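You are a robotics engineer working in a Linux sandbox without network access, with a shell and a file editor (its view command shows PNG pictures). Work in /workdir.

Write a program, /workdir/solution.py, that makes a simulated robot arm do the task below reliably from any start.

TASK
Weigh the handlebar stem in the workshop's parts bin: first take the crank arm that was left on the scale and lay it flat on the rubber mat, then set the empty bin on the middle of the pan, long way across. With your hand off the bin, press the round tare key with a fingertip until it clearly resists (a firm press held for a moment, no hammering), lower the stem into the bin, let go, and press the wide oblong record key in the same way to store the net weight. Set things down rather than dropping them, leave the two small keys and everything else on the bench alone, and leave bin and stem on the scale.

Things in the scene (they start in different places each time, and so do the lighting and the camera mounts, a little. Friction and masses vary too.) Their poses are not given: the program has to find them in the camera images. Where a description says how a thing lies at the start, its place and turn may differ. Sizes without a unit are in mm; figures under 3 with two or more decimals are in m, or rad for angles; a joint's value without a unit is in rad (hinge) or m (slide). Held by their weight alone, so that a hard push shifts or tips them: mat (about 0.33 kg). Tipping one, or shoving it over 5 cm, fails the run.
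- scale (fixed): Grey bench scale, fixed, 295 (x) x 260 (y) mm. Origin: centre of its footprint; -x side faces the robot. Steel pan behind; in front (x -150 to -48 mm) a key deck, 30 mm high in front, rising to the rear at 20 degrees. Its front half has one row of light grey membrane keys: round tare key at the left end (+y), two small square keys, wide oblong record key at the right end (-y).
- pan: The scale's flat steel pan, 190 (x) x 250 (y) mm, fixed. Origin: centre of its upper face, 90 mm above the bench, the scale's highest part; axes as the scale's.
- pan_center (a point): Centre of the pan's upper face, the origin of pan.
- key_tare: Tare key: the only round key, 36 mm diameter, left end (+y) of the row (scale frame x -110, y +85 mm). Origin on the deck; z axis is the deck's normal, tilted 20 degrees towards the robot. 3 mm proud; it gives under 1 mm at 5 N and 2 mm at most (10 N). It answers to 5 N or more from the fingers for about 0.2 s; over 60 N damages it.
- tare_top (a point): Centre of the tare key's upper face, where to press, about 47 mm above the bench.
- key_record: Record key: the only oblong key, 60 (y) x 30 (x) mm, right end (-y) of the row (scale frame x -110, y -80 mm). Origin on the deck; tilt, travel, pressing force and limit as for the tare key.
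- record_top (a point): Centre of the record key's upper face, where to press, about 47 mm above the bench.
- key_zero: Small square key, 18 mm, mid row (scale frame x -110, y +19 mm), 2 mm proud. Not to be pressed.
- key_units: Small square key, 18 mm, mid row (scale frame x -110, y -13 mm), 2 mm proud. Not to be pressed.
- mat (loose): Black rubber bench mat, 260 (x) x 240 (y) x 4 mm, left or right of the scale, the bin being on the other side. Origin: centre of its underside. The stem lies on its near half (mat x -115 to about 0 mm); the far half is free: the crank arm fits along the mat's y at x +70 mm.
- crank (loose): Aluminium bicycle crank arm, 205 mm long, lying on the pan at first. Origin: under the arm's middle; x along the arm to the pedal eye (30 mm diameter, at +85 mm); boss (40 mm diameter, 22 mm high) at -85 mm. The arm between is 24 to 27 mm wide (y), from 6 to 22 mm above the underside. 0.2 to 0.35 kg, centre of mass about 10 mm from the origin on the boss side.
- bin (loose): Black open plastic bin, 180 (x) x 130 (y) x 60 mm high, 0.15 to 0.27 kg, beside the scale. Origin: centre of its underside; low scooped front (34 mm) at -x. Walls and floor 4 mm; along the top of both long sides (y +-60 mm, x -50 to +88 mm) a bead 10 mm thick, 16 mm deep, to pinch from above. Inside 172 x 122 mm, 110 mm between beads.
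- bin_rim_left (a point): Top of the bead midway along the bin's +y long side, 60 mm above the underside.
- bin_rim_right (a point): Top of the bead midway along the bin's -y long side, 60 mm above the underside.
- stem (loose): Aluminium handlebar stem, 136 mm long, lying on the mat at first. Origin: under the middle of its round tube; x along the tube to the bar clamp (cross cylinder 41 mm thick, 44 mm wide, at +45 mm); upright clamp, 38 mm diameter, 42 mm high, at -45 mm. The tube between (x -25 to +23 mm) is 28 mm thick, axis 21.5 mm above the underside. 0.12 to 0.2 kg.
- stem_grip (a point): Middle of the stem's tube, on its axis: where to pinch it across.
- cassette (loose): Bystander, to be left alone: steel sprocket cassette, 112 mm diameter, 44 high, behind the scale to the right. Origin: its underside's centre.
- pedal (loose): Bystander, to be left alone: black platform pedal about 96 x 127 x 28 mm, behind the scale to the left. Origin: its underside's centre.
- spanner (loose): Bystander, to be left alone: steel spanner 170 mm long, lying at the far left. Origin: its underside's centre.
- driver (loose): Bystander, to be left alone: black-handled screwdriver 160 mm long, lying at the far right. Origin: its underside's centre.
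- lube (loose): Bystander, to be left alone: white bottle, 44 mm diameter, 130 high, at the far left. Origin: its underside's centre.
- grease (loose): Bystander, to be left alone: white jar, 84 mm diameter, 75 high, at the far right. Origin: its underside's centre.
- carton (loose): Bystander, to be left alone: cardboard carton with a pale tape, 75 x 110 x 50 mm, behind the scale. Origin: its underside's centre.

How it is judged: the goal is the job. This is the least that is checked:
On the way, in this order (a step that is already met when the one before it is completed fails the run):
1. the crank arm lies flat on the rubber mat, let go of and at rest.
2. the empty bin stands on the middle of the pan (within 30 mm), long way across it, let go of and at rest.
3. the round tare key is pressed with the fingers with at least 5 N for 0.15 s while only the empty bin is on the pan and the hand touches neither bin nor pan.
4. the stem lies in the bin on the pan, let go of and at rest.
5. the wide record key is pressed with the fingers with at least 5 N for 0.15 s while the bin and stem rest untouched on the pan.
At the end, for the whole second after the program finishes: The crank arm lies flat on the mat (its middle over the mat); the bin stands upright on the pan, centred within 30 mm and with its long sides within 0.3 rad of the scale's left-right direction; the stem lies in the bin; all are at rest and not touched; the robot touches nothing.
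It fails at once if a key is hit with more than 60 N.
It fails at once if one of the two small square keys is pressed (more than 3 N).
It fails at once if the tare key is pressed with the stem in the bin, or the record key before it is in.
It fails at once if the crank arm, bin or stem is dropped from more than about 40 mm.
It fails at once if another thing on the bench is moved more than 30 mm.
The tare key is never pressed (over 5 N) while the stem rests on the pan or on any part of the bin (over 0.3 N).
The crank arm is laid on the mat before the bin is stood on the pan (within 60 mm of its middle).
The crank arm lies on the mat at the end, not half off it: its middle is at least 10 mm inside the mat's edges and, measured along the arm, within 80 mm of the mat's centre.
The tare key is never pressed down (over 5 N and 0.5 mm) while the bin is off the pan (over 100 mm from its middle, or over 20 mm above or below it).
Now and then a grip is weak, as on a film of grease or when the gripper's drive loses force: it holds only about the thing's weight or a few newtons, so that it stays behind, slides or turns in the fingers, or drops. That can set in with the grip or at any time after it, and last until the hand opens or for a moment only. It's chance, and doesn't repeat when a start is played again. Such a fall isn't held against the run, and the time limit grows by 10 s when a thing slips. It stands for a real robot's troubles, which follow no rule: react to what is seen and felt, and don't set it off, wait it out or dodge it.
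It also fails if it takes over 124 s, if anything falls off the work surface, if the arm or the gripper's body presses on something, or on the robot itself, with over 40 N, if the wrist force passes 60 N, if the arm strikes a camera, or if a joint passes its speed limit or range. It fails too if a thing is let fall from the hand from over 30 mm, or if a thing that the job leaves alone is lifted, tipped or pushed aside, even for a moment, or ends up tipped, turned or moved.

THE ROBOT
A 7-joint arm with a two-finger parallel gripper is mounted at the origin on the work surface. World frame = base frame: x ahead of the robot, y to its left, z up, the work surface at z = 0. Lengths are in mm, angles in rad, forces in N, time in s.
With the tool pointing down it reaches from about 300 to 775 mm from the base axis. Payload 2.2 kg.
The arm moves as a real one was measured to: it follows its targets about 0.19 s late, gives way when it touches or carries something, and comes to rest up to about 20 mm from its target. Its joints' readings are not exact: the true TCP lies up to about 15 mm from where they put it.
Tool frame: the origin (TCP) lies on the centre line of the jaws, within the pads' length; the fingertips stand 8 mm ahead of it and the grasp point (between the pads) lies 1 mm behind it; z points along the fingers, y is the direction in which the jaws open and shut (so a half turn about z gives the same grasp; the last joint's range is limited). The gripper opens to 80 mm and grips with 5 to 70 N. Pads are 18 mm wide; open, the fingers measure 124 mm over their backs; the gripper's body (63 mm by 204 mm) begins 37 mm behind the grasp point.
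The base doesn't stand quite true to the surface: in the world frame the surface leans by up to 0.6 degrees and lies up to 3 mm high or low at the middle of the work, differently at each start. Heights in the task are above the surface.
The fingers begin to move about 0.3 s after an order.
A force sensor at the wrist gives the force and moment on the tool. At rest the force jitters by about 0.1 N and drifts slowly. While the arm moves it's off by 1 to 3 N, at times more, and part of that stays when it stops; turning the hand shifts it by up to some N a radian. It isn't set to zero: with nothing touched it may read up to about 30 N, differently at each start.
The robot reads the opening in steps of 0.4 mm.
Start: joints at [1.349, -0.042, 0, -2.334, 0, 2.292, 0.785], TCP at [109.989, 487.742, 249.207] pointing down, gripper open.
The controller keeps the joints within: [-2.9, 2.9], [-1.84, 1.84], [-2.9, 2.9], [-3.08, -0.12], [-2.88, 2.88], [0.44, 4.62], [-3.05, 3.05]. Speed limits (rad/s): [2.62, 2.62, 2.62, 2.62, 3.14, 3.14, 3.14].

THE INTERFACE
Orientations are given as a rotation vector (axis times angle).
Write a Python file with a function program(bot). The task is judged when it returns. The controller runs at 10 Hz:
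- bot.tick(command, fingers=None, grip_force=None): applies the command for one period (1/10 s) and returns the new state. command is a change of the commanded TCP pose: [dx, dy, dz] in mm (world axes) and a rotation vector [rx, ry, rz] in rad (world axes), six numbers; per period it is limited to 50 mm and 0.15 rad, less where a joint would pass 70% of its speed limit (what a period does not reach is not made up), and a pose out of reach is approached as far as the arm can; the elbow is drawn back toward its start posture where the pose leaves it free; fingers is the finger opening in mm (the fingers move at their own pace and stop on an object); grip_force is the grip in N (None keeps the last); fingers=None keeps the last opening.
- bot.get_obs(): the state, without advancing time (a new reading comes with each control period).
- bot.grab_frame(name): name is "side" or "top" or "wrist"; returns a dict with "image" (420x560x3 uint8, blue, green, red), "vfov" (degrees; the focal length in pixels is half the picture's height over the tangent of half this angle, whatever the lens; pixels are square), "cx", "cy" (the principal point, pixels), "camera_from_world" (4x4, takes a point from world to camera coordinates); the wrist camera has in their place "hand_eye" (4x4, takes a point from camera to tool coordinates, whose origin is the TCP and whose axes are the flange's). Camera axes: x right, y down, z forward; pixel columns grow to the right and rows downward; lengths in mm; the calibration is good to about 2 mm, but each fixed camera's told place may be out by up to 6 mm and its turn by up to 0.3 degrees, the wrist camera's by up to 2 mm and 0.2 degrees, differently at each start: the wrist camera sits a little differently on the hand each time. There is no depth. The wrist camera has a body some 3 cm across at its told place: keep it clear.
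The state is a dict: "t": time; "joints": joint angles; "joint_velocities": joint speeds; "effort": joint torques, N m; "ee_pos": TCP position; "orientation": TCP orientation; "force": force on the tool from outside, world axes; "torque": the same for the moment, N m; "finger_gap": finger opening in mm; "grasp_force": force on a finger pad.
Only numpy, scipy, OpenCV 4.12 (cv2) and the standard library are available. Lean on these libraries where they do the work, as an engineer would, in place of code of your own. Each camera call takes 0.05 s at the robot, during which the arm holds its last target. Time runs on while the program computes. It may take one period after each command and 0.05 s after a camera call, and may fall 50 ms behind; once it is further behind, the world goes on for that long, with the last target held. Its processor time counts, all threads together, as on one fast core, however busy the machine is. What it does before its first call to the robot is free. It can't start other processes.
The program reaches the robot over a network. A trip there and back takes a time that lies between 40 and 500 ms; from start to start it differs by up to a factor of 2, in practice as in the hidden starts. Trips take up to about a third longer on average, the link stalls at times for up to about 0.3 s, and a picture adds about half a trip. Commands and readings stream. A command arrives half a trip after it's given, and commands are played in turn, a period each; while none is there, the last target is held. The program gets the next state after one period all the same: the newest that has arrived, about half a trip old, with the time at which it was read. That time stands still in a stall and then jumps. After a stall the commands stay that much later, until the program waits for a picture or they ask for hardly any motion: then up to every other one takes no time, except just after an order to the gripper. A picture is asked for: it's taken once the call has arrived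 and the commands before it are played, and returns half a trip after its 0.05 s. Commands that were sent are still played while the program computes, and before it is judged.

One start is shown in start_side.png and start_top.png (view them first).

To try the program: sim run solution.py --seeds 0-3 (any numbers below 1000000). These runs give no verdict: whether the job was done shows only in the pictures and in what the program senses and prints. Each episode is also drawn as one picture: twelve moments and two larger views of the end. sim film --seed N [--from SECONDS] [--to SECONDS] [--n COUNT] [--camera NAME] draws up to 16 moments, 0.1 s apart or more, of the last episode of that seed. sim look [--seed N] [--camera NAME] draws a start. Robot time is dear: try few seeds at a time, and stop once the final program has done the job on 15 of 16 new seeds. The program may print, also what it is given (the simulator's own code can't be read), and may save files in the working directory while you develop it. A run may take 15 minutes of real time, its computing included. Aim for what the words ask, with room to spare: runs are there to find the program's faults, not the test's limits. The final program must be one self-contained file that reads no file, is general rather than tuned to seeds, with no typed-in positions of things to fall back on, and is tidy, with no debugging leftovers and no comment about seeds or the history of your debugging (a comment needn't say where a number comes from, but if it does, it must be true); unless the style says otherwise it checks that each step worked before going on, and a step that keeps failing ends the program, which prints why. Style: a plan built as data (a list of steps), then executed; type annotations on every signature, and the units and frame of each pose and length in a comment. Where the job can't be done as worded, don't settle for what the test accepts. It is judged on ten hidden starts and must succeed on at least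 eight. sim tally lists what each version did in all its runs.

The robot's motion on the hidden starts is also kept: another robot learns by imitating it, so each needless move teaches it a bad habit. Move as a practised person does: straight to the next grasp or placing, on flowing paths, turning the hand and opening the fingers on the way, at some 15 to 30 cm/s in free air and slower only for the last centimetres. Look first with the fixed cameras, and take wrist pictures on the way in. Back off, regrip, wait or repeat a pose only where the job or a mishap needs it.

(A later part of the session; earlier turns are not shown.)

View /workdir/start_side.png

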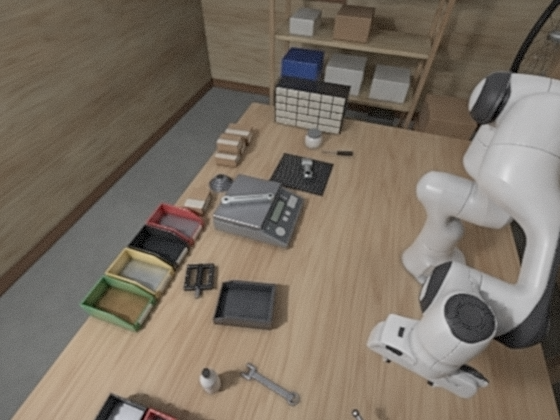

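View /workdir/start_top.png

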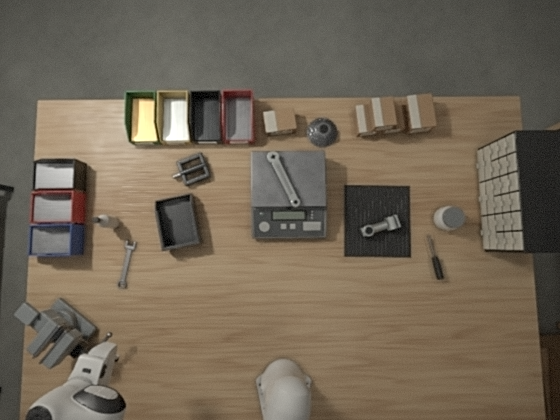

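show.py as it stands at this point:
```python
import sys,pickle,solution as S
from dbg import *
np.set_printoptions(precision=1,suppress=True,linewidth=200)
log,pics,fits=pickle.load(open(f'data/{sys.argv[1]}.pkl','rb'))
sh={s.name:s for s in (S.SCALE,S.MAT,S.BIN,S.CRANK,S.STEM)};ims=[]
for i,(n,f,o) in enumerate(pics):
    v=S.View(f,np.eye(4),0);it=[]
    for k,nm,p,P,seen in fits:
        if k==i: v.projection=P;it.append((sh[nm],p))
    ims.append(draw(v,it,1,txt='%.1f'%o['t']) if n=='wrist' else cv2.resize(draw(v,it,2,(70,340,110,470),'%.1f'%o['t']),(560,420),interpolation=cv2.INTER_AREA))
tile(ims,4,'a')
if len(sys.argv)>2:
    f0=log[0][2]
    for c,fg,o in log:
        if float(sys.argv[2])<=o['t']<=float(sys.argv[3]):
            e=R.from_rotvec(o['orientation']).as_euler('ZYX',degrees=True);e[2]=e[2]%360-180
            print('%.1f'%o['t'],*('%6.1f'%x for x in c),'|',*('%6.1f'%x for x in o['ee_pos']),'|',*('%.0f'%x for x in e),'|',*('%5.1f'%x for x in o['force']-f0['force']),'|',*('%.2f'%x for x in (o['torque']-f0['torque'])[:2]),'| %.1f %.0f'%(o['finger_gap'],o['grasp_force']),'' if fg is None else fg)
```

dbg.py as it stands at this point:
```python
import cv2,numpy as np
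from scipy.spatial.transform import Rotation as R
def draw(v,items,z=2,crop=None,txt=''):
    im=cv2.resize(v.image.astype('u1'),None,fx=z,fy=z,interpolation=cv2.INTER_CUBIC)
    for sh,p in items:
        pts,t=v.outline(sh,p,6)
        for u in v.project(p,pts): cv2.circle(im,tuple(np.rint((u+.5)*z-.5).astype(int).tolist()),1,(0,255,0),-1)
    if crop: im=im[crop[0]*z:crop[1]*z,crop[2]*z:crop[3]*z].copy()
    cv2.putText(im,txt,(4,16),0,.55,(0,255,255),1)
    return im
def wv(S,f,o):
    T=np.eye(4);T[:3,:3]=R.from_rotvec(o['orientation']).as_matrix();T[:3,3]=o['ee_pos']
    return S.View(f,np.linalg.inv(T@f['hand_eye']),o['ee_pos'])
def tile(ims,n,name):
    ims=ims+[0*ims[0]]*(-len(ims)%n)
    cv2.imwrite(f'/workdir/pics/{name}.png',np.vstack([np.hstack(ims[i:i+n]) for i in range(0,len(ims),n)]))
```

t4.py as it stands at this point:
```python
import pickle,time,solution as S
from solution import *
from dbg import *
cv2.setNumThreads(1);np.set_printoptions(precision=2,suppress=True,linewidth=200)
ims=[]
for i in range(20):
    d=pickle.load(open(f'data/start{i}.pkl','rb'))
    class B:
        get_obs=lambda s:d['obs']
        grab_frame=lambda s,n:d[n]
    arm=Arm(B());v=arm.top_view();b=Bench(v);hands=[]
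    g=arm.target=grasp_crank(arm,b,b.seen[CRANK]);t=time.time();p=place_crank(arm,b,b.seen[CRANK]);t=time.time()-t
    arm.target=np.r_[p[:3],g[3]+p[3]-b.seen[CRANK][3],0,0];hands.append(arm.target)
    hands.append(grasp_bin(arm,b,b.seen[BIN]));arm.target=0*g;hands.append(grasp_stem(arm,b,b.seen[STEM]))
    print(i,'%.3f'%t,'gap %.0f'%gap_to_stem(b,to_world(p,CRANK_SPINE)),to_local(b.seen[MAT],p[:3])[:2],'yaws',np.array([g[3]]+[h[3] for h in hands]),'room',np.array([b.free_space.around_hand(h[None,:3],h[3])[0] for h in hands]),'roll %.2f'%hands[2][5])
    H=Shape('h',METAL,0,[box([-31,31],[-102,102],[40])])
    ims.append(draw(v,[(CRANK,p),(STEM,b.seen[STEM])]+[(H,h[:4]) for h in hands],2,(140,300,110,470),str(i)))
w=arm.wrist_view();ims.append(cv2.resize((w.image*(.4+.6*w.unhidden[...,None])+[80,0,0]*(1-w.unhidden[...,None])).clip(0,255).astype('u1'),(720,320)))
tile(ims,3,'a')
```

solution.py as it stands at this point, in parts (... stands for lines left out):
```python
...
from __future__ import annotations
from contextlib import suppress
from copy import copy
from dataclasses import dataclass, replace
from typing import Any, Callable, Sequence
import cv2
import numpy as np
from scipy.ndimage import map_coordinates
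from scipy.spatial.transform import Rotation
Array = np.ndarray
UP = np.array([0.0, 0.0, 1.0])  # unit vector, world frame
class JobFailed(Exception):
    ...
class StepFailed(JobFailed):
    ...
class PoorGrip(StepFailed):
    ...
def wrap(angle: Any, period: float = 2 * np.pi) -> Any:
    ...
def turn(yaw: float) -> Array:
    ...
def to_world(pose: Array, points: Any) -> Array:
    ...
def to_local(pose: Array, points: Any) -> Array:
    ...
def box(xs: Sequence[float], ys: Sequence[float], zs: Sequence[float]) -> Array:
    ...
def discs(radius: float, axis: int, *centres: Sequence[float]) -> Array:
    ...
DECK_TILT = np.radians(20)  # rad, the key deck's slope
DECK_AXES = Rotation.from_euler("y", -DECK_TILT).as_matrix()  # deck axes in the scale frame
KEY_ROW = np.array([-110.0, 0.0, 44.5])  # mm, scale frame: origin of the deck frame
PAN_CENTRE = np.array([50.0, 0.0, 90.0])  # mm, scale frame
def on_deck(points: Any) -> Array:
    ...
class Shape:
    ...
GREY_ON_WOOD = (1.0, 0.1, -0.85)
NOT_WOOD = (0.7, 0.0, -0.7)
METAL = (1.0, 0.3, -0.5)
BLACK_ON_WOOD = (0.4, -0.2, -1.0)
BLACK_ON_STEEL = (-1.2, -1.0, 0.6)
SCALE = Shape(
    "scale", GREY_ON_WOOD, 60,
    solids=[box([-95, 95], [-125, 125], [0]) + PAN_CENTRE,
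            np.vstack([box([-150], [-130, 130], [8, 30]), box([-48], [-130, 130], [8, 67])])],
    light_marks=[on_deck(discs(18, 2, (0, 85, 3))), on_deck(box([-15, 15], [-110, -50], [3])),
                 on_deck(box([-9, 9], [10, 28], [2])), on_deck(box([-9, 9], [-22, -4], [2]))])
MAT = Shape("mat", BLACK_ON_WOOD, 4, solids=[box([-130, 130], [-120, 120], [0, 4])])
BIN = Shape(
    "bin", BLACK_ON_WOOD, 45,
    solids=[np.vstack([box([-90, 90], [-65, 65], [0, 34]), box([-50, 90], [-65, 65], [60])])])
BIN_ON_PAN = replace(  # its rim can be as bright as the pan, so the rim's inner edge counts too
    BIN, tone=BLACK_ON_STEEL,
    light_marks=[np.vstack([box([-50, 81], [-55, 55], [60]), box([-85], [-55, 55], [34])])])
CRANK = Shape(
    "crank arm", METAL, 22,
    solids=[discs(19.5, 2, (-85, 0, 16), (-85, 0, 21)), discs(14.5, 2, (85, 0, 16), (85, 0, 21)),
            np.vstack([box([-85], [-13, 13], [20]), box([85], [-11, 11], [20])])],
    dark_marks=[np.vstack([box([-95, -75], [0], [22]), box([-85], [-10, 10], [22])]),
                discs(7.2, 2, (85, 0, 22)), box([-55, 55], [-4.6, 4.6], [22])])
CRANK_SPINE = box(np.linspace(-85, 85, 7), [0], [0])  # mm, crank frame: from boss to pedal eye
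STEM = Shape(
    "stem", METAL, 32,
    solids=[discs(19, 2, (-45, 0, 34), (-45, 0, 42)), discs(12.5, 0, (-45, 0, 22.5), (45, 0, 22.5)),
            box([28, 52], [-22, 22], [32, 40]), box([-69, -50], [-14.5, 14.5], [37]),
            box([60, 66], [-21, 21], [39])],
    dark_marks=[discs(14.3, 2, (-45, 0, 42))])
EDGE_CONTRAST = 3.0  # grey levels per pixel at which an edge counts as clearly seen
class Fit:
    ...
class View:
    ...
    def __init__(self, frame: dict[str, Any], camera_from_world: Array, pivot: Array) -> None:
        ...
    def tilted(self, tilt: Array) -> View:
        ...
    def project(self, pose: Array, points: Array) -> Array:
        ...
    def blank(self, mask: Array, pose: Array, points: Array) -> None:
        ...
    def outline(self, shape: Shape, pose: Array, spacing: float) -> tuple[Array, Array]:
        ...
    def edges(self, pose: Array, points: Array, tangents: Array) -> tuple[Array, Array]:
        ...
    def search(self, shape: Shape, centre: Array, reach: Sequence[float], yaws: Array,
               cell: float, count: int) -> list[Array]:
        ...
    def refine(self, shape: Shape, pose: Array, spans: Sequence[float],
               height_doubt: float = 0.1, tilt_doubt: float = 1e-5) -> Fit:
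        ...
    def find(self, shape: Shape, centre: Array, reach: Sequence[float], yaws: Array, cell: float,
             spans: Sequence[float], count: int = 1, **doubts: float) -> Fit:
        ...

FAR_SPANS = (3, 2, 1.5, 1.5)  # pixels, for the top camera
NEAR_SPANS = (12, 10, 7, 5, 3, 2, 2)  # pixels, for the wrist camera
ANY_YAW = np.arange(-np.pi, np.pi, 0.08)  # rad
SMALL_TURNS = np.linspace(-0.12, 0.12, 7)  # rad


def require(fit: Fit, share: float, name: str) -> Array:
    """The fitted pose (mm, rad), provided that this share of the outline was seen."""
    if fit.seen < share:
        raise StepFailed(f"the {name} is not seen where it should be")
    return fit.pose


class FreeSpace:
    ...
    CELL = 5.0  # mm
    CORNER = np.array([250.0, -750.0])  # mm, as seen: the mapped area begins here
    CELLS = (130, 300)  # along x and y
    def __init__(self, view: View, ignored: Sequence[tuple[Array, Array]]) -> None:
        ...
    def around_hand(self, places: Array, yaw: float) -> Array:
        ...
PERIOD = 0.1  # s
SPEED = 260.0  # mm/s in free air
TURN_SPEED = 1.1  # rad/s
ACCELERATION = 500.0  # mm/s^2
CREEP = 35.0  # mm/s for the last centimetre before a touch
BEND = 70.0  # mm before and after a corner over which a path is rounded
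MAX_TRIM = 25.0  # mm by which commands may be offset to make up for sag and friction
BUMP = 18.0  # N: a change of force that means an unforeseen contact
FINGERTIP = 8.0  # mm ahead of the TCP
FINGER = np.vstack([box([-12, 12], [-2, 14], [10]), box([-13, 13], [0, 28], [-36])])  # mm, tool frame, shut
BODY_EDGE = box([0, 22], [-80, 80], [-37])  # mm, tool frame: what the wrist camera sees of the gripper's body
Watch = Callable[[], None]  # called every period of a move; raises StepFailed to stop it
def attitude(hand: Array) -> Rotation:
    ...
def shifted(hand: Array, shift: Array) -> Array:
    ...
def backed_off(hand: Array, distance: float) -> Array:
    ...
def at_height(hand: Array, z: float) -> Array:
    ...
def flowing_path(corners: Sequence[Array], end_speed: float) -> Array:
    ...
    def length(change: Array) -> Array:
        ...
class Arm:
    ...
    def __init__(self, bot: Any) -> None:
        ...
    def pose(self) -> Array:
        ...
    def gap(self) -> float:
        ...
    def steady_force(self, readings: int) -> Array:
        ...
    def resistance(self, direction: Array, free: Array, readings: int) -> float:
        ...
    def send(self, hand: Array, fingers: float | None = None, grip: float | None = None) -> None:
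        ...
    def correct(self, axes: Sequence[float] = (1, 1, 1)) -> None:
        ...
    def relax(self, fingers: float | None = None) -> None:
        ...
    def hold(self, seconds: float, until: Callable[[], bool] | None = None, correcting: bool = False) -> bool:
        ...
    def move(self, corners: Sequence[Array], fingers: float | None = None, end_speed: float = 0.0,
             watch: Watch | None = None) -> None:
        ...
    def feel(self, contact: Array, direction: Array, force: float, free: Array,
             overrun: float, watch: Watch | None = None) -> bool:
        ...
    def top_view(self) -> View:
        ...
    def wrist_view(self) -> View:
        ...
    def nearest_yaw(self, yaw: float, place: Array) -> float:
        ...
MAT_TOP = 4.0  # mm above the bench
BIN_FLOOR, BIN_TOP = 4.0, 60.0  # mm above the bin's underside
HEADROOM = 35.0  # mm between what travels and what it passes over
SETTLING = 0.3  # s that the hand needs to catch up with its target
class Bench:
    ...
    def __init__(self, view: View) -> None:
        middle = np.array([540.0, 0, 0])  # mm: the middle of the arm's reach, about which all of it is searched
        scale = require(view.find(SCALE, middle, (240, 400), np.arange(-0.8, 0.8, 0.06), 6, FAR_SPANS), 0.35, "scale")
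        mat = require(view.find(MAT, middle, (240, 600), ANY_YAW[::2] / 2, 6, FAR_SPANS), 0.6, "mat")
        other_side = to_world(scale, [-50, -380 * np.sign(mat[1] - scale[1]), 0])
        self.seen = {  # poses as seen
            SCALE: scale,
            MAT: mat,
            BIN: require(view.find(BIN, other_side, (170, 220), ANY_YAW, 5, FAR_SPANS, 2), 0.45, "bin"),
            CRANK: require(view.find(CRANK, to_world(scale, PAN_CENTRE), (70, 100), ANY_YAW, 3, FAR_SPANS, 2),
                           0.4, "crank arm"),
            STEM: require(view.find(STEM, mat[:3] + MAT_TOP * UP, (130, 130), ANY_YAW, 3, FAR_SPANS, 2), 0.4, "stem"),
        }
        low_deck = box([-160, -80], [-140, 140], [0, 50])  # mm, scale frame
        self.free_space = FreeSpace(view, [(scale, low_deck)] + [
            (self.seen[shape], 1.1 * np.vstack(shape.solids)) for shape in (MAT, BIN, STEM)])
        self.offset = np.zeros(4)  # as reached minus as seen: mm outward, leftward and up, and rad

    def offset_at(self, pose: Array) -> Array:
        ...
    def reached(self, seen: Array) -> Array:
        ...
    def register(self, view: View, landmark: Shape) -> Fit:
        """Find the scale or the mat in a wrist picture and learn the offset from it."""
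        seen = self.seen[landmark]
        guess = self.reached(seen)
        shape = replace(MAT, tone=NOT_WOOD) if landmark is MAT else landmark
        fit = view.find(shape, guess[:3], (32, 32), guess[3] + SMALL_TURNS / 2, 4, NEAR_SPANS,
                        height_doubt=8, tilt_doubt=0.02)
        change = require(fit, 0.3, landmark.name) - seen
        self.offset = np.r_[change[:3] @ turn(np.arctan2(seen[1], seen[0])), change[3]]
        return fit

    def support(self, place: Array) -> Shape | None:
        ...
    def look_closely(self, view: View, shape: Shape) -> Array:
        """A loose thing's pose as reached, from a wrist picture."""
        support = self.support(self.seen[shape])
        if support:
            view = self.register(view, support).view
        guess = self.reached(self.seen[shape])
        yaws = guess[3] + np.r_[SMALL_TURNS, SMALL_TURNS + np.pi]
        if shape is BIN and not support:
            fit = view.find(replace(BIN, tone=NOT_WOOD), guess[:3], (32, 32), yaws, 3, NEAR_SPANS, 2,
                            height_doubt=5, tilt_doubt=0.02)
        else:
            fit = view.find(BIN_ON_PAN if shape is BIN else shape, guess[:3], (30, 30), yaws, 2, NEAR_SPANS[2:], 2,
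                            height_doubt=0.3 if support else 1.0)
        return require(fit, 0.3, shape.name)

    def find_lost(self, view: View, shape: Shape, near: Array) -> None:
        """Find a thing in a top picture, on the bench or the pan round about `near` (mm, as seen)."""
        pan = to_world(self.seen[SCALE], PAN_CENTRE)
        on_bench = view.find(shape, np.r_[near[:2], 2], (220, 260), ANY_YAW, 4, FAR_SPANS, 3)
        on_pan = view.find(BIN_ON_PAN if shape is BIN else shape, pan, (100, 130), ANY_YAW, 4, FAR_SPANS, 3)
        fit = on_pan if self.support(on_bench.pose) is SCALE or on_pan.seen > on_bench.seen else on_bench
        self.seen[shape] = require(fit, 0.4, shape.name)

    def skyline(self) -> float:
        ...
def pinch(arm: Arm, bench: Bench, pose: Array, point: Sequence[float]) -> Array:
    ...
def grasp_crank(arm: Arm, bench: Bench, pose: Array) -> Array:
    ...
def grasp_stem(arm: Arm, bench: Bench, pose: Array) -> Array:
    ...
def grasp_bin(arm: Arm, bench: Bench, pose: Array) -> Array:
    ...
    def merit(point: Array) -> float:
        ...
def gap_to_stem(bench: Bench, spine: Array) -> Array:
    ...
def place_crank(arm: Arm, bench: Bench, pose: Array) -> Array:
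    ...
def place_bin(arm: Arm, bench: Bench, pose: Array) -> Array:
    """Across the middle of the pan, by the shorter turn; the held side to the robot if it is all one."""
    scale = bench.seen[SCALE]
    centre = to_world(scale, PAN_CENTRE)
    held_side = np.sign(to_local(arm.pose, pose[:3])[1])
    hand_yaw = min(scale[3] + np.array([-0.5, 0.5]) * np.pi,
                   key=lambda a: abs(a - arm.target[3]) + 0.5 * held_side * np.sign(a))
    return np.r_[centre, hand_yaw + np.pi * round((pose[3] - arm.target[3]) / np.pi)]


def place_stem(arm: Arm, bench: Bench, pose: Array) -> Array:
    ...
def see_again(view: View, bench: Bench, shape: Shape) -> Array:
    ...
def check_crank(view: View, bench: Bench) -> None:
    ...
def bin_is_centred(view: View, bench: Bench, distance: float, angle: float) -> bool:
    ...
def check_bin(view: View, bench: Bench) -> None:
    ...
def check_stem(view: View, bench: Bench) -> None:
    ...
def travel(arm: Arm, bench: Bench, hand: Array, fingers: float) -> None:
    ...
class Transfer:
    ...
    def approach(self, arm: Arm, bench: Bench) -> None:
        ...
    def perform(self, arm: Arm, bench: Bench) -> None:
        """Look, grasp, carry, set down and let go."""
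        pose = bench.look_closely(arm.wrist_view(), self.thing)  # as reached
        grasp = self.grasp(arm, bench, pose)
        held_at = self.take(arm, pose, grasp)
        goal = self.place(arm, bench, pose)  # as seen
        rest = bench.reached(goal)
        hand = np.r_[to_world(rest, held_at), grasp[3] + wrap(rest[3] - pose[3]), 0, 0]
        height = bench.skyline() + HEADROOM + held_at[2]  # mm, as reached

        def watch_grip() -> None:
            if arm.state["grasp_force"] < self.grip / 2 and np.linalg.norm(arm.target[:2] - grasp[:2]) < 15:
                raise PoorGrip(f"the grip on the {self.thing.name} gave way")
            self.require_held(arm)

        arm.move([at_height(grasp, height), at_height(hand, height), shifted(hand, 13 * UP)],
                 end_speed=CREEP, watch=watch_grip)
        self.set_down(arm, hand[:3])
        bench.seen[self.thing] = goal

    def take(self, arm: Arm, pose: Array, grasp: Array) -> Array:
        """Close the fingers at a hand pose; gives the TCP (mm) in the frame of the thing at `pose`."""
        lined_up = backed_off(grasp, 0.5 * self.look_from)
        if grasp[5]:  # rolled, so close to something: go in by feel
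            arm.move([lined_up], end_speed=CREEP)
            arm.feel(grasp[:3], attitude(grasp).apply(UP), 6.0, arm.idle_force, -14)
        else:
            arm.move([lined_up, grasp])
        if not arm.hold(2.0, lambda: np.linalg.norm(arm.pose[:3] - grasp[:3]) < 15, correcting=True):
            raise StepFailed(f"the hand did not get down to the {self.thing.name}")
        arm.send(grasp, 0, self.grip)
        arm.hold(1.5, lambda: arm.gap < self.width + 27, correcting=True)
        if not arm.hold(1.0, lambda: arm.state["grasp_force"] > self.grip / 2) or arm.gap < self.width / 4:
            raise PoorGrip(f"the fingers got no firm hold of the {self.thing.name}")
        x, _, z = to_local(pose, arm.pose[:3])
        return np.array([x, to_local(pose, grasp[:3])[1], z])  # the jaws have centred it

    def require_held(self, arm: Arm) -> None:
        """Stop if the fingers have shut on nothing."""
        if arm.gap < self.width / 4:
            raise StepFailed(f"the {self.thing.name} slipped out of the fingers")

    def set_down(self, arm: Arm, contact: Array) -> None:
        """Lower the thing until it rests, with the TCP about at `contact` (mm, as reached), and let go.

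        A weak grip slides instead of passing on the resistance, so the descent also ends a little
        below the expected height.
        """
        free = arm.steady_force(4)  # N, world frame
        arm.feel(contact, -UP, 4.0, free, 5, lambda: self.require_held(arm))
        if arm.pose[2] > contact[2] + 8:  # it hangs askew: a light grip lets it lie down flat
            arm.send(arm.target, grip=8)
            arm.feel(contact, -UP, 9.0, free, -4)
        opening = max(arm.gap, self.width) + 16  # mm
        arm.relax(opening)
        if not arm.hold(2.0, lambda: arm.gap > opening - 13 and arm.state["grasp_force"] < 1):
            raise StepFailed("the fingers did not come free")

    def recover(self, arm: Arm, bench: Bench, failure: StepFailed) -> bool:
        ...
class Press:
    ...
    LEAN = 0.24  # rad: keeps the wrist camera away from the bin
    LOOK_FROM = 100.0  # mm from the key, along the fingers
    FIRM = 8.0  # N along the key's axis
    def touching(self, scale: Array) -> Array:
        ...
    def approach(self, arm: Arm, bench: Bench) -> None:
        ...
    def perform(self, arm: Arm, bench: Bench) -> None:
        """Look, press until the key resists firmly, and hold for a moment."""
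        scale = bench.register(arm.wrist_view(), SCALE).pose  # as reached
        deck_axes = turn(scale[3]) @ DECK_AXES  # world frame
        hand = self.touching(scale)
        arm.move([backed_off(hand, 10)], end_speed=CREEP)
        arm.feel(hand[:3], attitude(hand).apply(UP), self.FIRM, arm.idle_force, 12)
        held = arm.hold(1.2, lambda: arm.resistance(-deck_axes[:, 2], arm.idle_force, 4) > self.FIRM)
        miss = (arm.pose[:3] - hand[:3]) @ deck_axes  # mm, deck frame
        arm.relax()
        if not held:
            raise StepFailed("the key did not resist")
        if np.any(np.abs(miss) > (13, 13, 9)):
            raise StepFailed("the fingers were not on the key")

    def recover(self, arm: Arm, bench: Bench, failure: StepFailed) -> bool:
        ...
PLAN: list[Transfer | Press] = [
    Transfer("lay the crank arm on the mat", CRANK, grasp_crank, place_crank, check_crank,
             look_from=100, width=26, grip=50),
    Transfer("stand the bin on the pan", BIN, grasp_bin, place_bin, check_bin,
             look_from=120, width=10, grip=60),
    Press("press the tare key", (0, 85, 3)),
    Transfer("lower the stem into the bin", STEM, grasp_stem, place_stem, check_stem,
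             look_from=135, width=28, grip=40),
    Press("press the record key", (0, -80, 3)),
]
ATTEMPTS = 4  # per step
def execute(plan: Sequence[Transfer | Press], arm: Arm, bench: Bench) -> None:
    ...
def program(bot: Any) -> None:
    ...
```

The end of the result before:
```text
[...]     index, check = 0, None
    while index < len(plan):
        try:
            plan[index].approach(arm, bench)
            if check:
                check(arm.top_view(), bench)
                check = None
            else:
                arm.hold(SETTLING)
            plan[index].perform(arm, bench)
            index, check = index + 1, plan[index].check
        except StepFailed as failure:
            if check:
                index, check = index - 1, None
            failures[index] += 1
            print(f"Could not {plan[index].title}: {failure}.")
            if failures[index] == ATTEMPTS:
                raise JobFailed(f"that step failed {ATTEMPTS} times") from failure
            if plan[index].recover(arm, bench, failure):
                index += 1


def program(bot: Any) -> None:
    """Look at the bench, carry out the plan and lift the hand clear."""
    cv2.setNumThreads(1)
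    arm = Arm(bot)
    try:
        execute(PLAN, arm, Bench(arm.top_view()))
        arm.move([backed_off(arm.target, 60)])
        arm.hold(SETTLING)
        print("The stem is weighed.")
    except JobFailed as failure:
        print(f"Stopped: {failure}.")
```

```bash
cd /workdir; python3 show.py r6054 16 17.8; python3 - <<'E'
import pickle
from dbg import *
ims=[]
for n,ks in (('r9755',(-2,-1)),('r1144',(-1,))):
    log,pics,fits=pickle.load(open(f'data/{n}.pkl','rb'))
    for k in ks:
        im=pics[k][1]['image'];ims.append(im if pics[k][0]=='wrist' else cv2.resize(im[110:290,170:410],(560,420),interpolation=cv2.INTER_CUBIC))
tile(ims,3,'b')
E
```

View /workdir/pics/b.png

```text
16.0  651.6  195.1   35.3 |  656.0  199.2   52.8 | -29 0 -21 |   0.5  -3.4   0.6 | 0.20 -0.30 | 55.9 0 
16.1  650.9  194.0   32.0 |  655.3  198.0   49.3 | -29 0 -21 |   0.2  -3.1   1.3 | 0.21 -0.27 | 55.9 0 
16.2  650.2  192.9   28.7 |  654.5  196.8   45.7 | -29 0 -21 |   0.5  -3.8   0.7 | 0.21 -0.28 | 55.9 0 
16.3  649.6  191.9   25.5 |  653.8  195.7   42.2 | -29 0 -21 |   0.2  -3.7  -0.1 | 0.19 -0.31 | 55.9 0 
16.4  649.0  190.8   22.2 |  653.0  194.5   38.9 | -29 0 -21 |   0.9  -3.1   0.1 | 0.21 -0.29 | 55.9 0 
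16.5  648.4  189.7   18.9 |  652.3  193.4   35.7 | -29 0 -21 |   0.5  -2.7   0.3 | 0.22 -0.30 | 55.9 0 
16.6  647.7  188.6   15.6 |  651.6  192.3   32.5 | -29 0 -21 |   0.6  -3.9  -0.4 | 0.21 -0.32 | 55.9 0 
16.7  648.8  190.4   21.2 |  651.3  191.8   30.1 | -29 0 -21 |  -1.8  -3.7   6.8 | -0.05 0.46 | 55.9 3 0
16.8  648.8  190.4   21.2 |  651.2  191.8   30.1 | -29 0 -21 |  -1.5  -3.2   6.8 | 0.05 0.33 | 55.9 3 
16.9  648.5  189.9   20.9 |  651.2  191.7   30.0 | -29 0 -21 |  -1.6  -2.8   8.8 | 0.06 0.44 | 55.9 4 
17.0  648.2  189.3   20.2 |  651.1  191.7   29.9 | -29 0 -21 |  -2.3  -3.1  10.4 | -0.01 0.60 | 55.9 5 
17.1  647.8  188.6   19.1 |  651.2  191.7   30.0 | -29 0 -21 |  -2.1  -3.0   8.7 | -0.01 0.53 | 55.9 4 
17.2  647.4  187.8   17.7 |  651.2  191.7   30.0 | -29 0 -21 |  -1.9  -2.4   7.8 | 0.20 0.38 | 55.9 4 
17.3  647.2  187.5   17.0 |  651.5  192.2   29.8 | -29 0 -21 |   0.7  -0.9   4.5 | -0.05 -0.07 | 49.2 0 
17.4  647.0  187.2   16.3 |  651.4  192.2   29.7 | -29 0 -21 |   1.0  -0.5   5.4 | -0.18 -0.02 | 39.3 0 
17.5  647.0  187.2   16.3 |  651.4  192.2   29.7 | -29 0 -21 |   1.1  -0.2   6.4 | -0.24 0.04 | 29.4 0 
17.6  647.0  187.2   16.3 |  651.5  192.1   29.6 | -29 0 -21 |   0.9  -0.1   7.0 | -0.31 0.08 | 19.5 0 
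17.7  647.0  187.2   16.3 |  651.5  192.1   29.5 | -29 -0 -21 |   1.0   0.2   7.4 | -0.39 0.10 | 9.6 0
```

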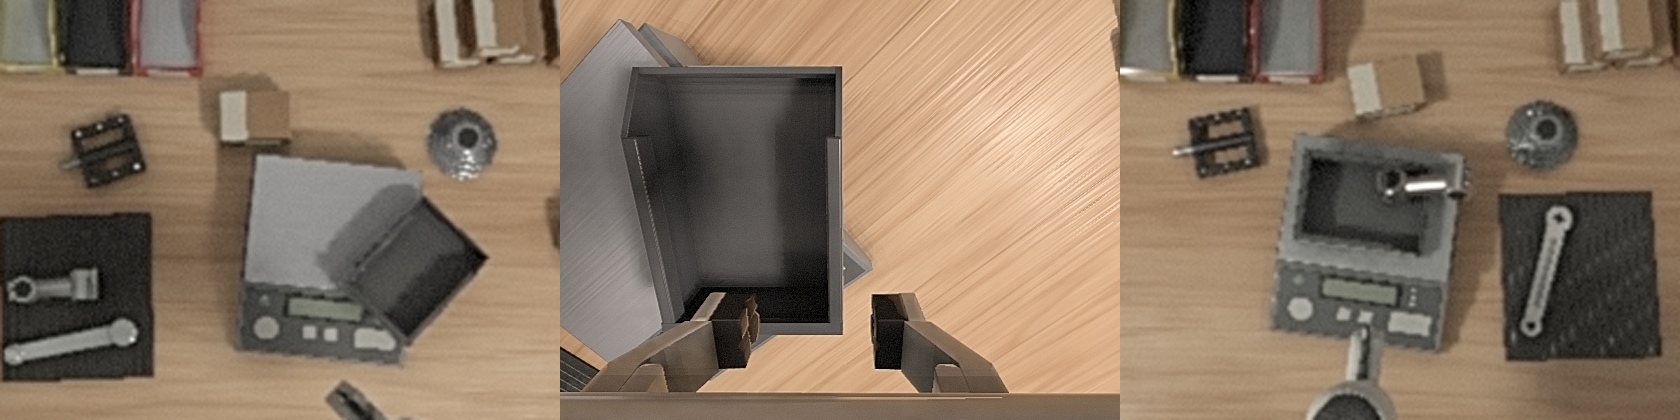

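```bash
cd /workdir; python3 - <<'E'
s=open('solution.py').read()
def cut(a,b,new):
    global s
    i=s.index(a);j=s.index(b,i) if b else len(s);s=s[:i]+new+s[j:]
def rep(a,b):
    global s
    assert a in s,a
    s=s.replace(a,b)
cut("        middle = np.array([540","        low_deck",'''        middle = np.array([540.0, 0, 0])  # mm, world frame: the middle of the arm's reach
        facing_robot = np.arange(-0.8, 0.8, 0.06)  # rad
        scale = require(view.find(SCALE, middle, (240, 400), facing_robot, 6, FAR_SPANS), 0.35, SCALE)
        mat = require(view.find(MAT, middle, (240, 600), ANY_YAW[::2] / 2, 6, FAR_SPANS), 0.6, MAT)
        other_side = np.array([middle[0], scale[1] - 380 * np.sign(mat[1] - scale[1]), 0])  # mm, as seen
        self.seen = {SCALE: scale, MAT: mat}  # poses (mm, rad) as seen
        for shape, centre, reach, cell in ((BIN, other_side, (240, 220), 5),
                                           (CRANK, to_world(scale, PAN_CENTRE), (70, 100), 3),
                                           (STEM, mat[:3] + MAT_TOP * UP, (130, 130), 3)):
            self.seen[shape] = require(view.find(shape, centre, reach, ANY_YAW, cell, FAR_SPANS, 2), 0.35, shape)
''')
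cut("def require(","    return fit.pose",'''def require(fit: Fit, share: float, shape: Shape) -> Array:
    """The fitted pose (mm, rad), provided that this share of the outline was seen."""
    if fit.seen < share:
        raise StepFailed(f"the {shape.name} cannot be made out in the picture")
''')
s=s.replace(", shape.name)",", shape)").replace(", landmark.name)",", landmark)")
cut("        support = self.support(self.seen[shape])","    def find_lost",'''        support, height_doubt = self.support(self.seen[shape]), 1.0  # mm
        if support:
            try:
                view, height_doubt = self.register(view, support).view, 0.3
            except StepFailed:  # the thing may hide its support: an offset learnt earlier will do
                if not self.offset.any():
                    raise
        guess = self.reached(self.seen[shape])
        yaws = guess[3] + np.r_[SMALL_TURNS, SMALL_TURNS + np.pi]
        if shape is BIN and not support:
            fit = view.find(replace(BIN, tone=NOT_WOOD), guess[:3], (32, 32), yaws, 3, NEAR_SPANS, 2,
                            height_doubt=5, tilt_doubt=0.02)
        else:
            fit = view.find(BIN_ON_PAN if shape is BIN else shape, guess[:3], (30, 30), yaws, 2, NEAR_SPANS[2:], 2,
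                            height_doubt=height_doubt)
        return require(fit, 0.35, shape)

''')
rep(''' > self.grip / 2) or arm.gap < self.width / 4:
            raise PoorGrip''',''' > self.grip / 2) and arm.gap > self.width / 4:
            raise PoorGrip''')
rep('''        x, _, z = to_local(pose, arm.pose[:3])''','''        self.require_held(arm)
        x, _, z = to_local(pose, arm.pose[:3])''')
rep("slipped out of the fingers","is not between the fingers")
rep("arm.idle_force, 4) > self.FIRM)","arm.idle_force, 4) > self.FIRM - 1)")
rep('''by the shorter turn; the held side to the robot if it is all one."""''','''by a short turn, preferably with the held side to the robot."""''')
rep("        rest = bench.reached(goal)\n","        rest = bench.reached(goal)  # as reached\n")
open('solution.py','w').write(s)
E
python3 t4.py | cut -c1-70 | head -20; sim run solution.py --seeds 100-103
```

```text
0 0.022 gap 33 [96.  0.] yaws [-0.41 -1.48 -0.08  0.63] room [ 36.29 1
1 0.024 gap 44 [  0. -48.] yaws [ 0.44  0.21  0.18 -0.29] room [34.6  
2 0.023 gap 34 [-96.   0.] yaws [-0.23 -1.55 -0.27 -0.85] room [164.66
3 0.020 gap 44 [48. -0.] yaws [ 0.45  1.02 -0.35  1.01] room [ 60.91  
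4 0.021 gap 42 [78.  0.] yaws [-0.13 -1.46 -0.34 -1.53] room [ 37.45 1
5 0.020 gap 35 [ 12. -48.] yaws [ 0.45  0.23 -0.26  0.28] room [ 31.52
6 0.021 gap 39 [  0. -72.] yaws [-0.57 -0.02 -0.14  0.12] room [ 70.18
7 0.024 gap 45 [-72.  -0.] yaws [ 0.44  1.36  0.26 -1.23] room [153.52
8 0.026 gap 40 [ 6. 54.] yaws [-0.3  -0.26  0.33 -0.9 ] room [ 43.49  
9 0.021 gap 40 [-72.   0.] yaws [-0.32 -1.36 -0.11  1.68] room [164.82
10 0.020 gap 38 [-66.  -0.] yaws [-0.34 -1.33  0.27  1.23] room [151.4
11 0.022 gap 32 [-102.    6.] yaws [ 0.21  1.48 -0.28  0.62] room [219
12 0.024 gap 41 [  0. -78.] yaws [-0.13 -0.06 -0.31 -0.5 ] room [ 31.4
13 0.019 gap 53 [78. -0.] yaws [-0.08 -1.46 -0.41 -0.31] room [89.12 8
14 0.024 gap 66 [-0. 48.] yaws [-0.23 -0.24  0.17  0.09] room [85.56 8
15 0.024 gap 38 [66.  6.] yaws [-0.1  -1.35 -0.12 -0.25] room [ 30.3  
16 0.022 gap 44 [66.  0.] yaws [0.08 1.22 0.27 0.41] room [159.73 168.
17 0.022 gap 50 [  0. -72.] yaws [-0.03 -0.03  0.09 -0.05] room [44.63
18 0.019 gap 44 [48.  0.] yaws [ 0.33  1.01  0.06 -1.53] room [102.65 
19 0.022 gap 42 [66.  0.] yaws [-0.09 -1.34  0.04 -0.92] room [ 71.62 
seed 100: ran (44.26 s, 0.33 s of it while the program computed)
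  peaks (forces smoothed over 0.04 s; joint_speed as a share of its limit): {'wrist_N': 21.01, 'joint_speed': 0.65}
  printed:
    The stem is weighed.
seed 101: ran (43.54 s, 0.32 s of it while the program computed)
  peaks (forces smoothed over 0.04 s; joint_speed as a share of its limit): {'wrist_N': 15.63, 'joint_speed': 0.46}
  printed:
    The stem is weighed.
seed 102: ran (49.64 s, 0.47 s of it while the program computed)
  peaks (forces smoothed over 0.04 s; joint_speed as a share of its limit): {'wrist_N': 19.34, 'joint_speed': 0.49}
  printed:
    Could not lay the crank arm on the mat: the fingers did not come free.
    The stem is weighed.
seed 103: ran (45.26 s, 0.33 s of it while the program computed)
  peaks (forces smoothed over 0.04 s; joint_speed as a share of its limit): {'wrist_N': 22.73, 'joint_speed': 0.58}
  printed:
    The stem is weighed.
seed 100 drawn, picture: /workdir/pics/film_37_100.png
seed 101 drawn, picture: /workdir/pics/film_37_101.png
seed 102 drawn, picture: /workdir/pics/film_37_102.png
seed 103 drawn, picture: /workdir/pics/film_37_103.png
4 run
```

```bash
cd /workdir; sim film --seed 102 --from 6.5 --to 14 --n 16 --camera wrist; cp $(ls -t pics/part*102.png|head -1) pics/b.png
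```

View /workdir/pics/b.png

View /workdir/pics/film_37_102.png

```text
picture: /workdir/pics/part_1_102.png
```

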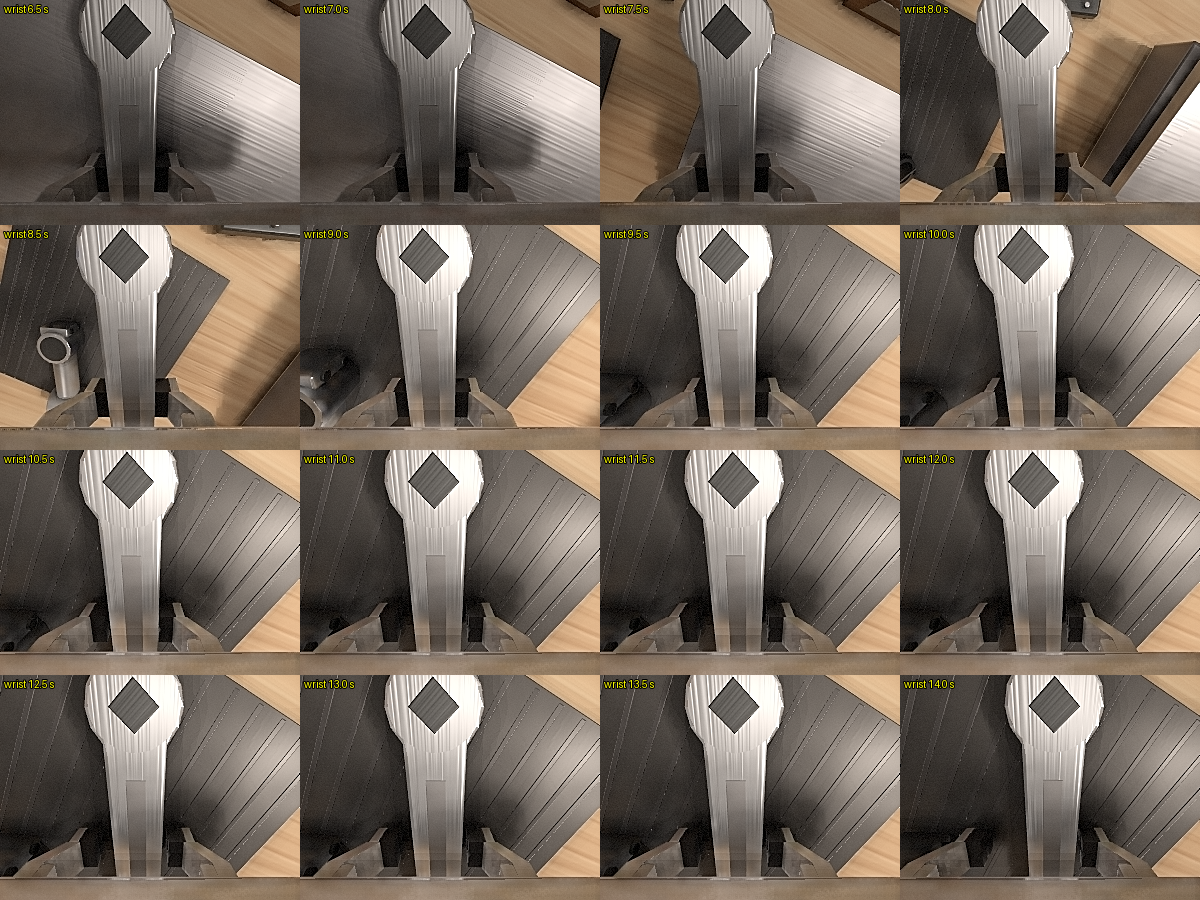

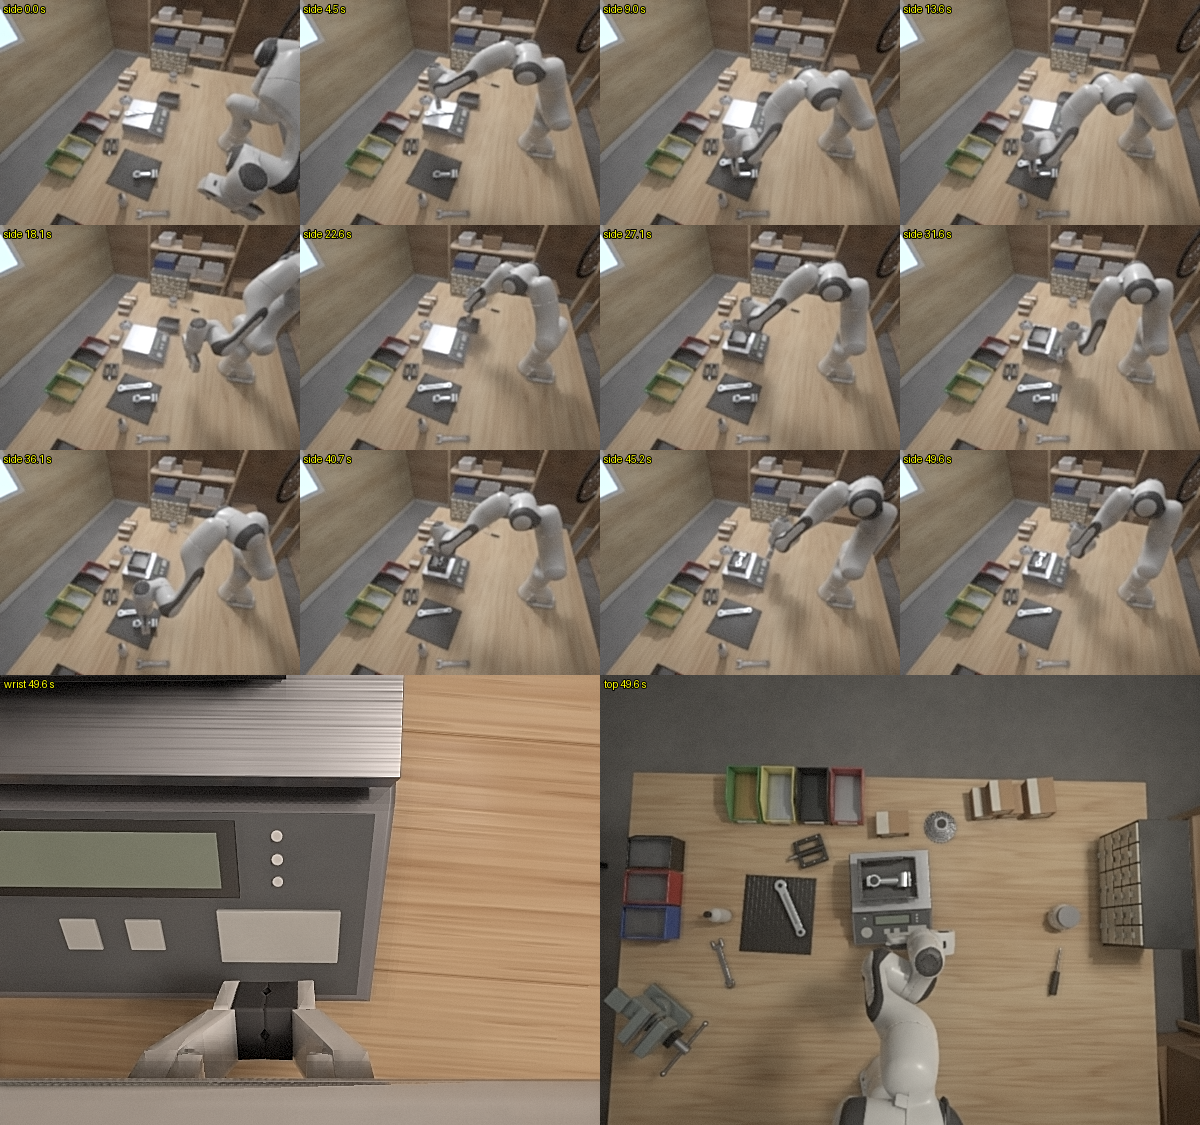

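```bash
cd /workdir; sim run harness.py --seeds 102 | tee o.txt; python3 show.py $(grep -o "log r[0-9]*" o.txt | cut -c5-) 8.8 11.8
```

```text
seed 102: ran (43.54 s, 0.47 s of it while the program computed)
  peaks (forces smoothed over 0.04 s; joint_speed as a share of its limit): {'wrist_N': 19.32, 'joint_speed': 0.49}
  printed:
    6.6   take err [-1.22 -1.08 -1.68] gap 25.5 F 50 lag 4.1 [0.47 0.   0.  ]
    10.0   feel True [3.2  1.67 1.97] 1.2s
    17.0   take err [ 3.03 -1.53 -0.89] gap 9.2 F 60 lag 4.1 [0.04 0.   0.  ]
    20.4   feel True [-1.7  -0.89  2.04] 1.1s
    23.5 top bin [635.56   9.8   90.    -4.63] 0.51
    25.6   feel True [0.86 0.56 1.56] 1.0s
    31.1   take err [ 1.59  1.8  -0.23] gap 27.3 F 40 lag 4.1 [0.37 0.   0.  ]
    35.3   feel True [ 0.26  2.33 -1.24] 1.3s
    38.4 top bin [636.17  10.79  90.    -4.63] 0.55
    38.5 top stem [635.81  10.81  94.    -1.51] 0.54
    40.8   feel True [ 0.93 -0.36  1.61] 1.1s
    The stem is weighed.
    log r6841 sc65 ma94 bi68 cr91 st60 sc69 cr77 cr86 bi88 bi51 sc71 ma76 st69 bi55 st54 sc69
seed 102 drawn, picture: /workdir/pics/film_38_102.png
1 run
8.9  553.8  346.0   38.2 |  536.5  342.4   71.5 | 25 1 0 |  -0.3   1.1  -3.0 | 0.01 -0.03 | 25.5 50 
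9.0  555.4  346.5   34.7 |  537.3  341.2   52.2 | 25 1 0 |   0.5  -0.5  -3.0 | -0.03 -0.03 | 25.5 50 
9.1  556.6  347.2   31.2 |  539.1  340.9   39.2 | 25 1 0 |   0.8  -0.2  -3.4 | -0.01 -0.04 | 25.5 50 
9.2  557.3  347.8   27.7 |  541.8  341.5   32.6 | 25 1 0 |  -0.5  -0.4  -3.4 | 0.00 -0.04 | 25.5 50 
9.3  557.8  348.1   24.2 |  544.8  342.6   30.2 | 25 1 0 |  -0.1  -0.0  -1.9 | 0.01 -0.06 | 25.5 50 
9.4  558.0  348.3   20.7 |  547.2  343.7   29.0 | 25 1 0 |   0.1   0.4  -2.8 | 0.01 -0.06 | 25.5 50 
9.5  557.9  348.2   17.2 |  548.6  344.4   27.2 | 25 1 0 |   0.2  -0.1  -2.6 | 0.02 -0.06 | 25.5 50 
9.6  557.7  348.1   13.7 |  549.2  344.8   24.5 | 25 1 0 |   0.1   0.7  -2.8 | 0.01 -0.03 | 25.5 50 
9.7  557.6  348.1   10.2 |  549.6  345.1   21.0 | 25 1 0 |   0.5   0.2  -1.0 | 0.04 -0.05 | 25.5 50 
9.8  557.6  348.1    8.5 |  551.0  345.9   19.7 | 25 1 0 |  -0.2   0.5   0.9 | 0.13 -0.14 | 25.5 50 
9.9  557.6  348.1    6.7 |  551.8  346.4   19.5 | 25 1 0 |  -2.1  -1.0   6.6 | 0.02 0.31 | 25.5 50 
10.0  557.6  348.1    5.0 |  552.4  346.7   19.5 | 25 0 0 |  -1.5  -0.1   5.6 | 0.01 0.21 | 25.5 50 
10.1  552.4  346.7   20.5 |  552.6  346.9   19.4 | 25 0 0 |  -1.7  -0.1   5.8 | -0.01 0.25 | 25.5 50 42
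10.2  552.4  346.7   20.5 |  552.8  347.0   19.4 | 25 0 0 |  -1.9  -0.3   6.8 | -0.03 0.31 | 25.5 50 
10.3  552.4  346.7   20.5 |  553.0  347.1   19.4 | 25 0 0 |  -1.6  -0.4   6.7 | -0.00 0.30 | 25.5 50 
10.4  552.4  346.7   20.5 |  553.1  347.2   19.5 | 25 0 0 |  -1.2   0.1   3.0 | 0.06 0.11 | 25.5 50 
10.5  552.4  346.7   20.5 |  553.1  347.2   19.5 | 25 0 0 |  -1.0   0.2   3.2 | 0.07 0.10 | 25.5 50 
10.6  552.4  346.7   20.5 |  553.0  347.2   19.4 | 25 0 0 |  -0.1   0.7   0.1 | -0.01 0.02 | 30.8 0 
10.7  552.4  346.7   23.0 |  553.0  347.2   19.4 | 25 0 0 |  -0.0   0.7   0.3 | -0.00 0.00 | 39.6 0 
10.8  552.2  346.6   30.5 |  553.0  347.2   19.4 | 25 0 0 |   0.0   0.6   0.2 | 0.02 -0.01 | 41.8 0 
10.9  552.1  346.6   42.8 |  553.0  347.2   19.4 | 25 0 0 |   0.1   0.6   0.2 | 0.01 -0.01 | 42.1 0 
11.0  552.0  346.5   60.0 |  553.0  347.2   19.4 | 25 0 0 |   0.0   0.7   0.1 | -0.02 0.01 | 42.1 0 
11.1  551.9  346.5   82.1 |  553.2  347.3   19.9 | 25 0 0 |   0.1   0.8  -0.0 | -0.02 0.01 | 42.1 0 40
11.2  551.8  346.3  107.7 |  554.8  348.2   23.6 | 25 -0 0 |   0.1   1.1  -0.6 | -0.04 0.03 | 42.1 0 
11.3  550.9  341.6  133.0 |  558.0  350.2   33.2 | 25 -1 0 |  -0.3   1.1  -0.8 | -0.01 0.00 | 42.1 0 
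11.4  548.6  327.8  154.8 |  560.6  351.8   49.1 | 25 -1 0 |  -0.4   0.8  -1.2 | -0.02 0.02 | 42.1 0 
11.5  545.2  305.8  167.7 |  562.8  353.0   71.5 | 25 -1 0 |  -0.4   1.5   0.3 | -0.01 0.00 | 42.1 0 
11.6  541.4  280.6  171.9 |  564.0  353.1   98.4 | 25 -1 0 |   1.8   2.0  -0.2 | 0.04 0.00 | 40.4 0 
11.7  537.8  254.9  172.0 |  564.0  348.5  125.7 | 24 -1 0 |  -0.4   1.7   0.4 | 0.09 0.01 | 40.0 0 
11.8  534.3  229.3  172.0 |  562.7  336.0  148.7 | 24 -1 0 |  -0.3   1.3   1.0 | 0.12 0.03 | 40.0 0
```

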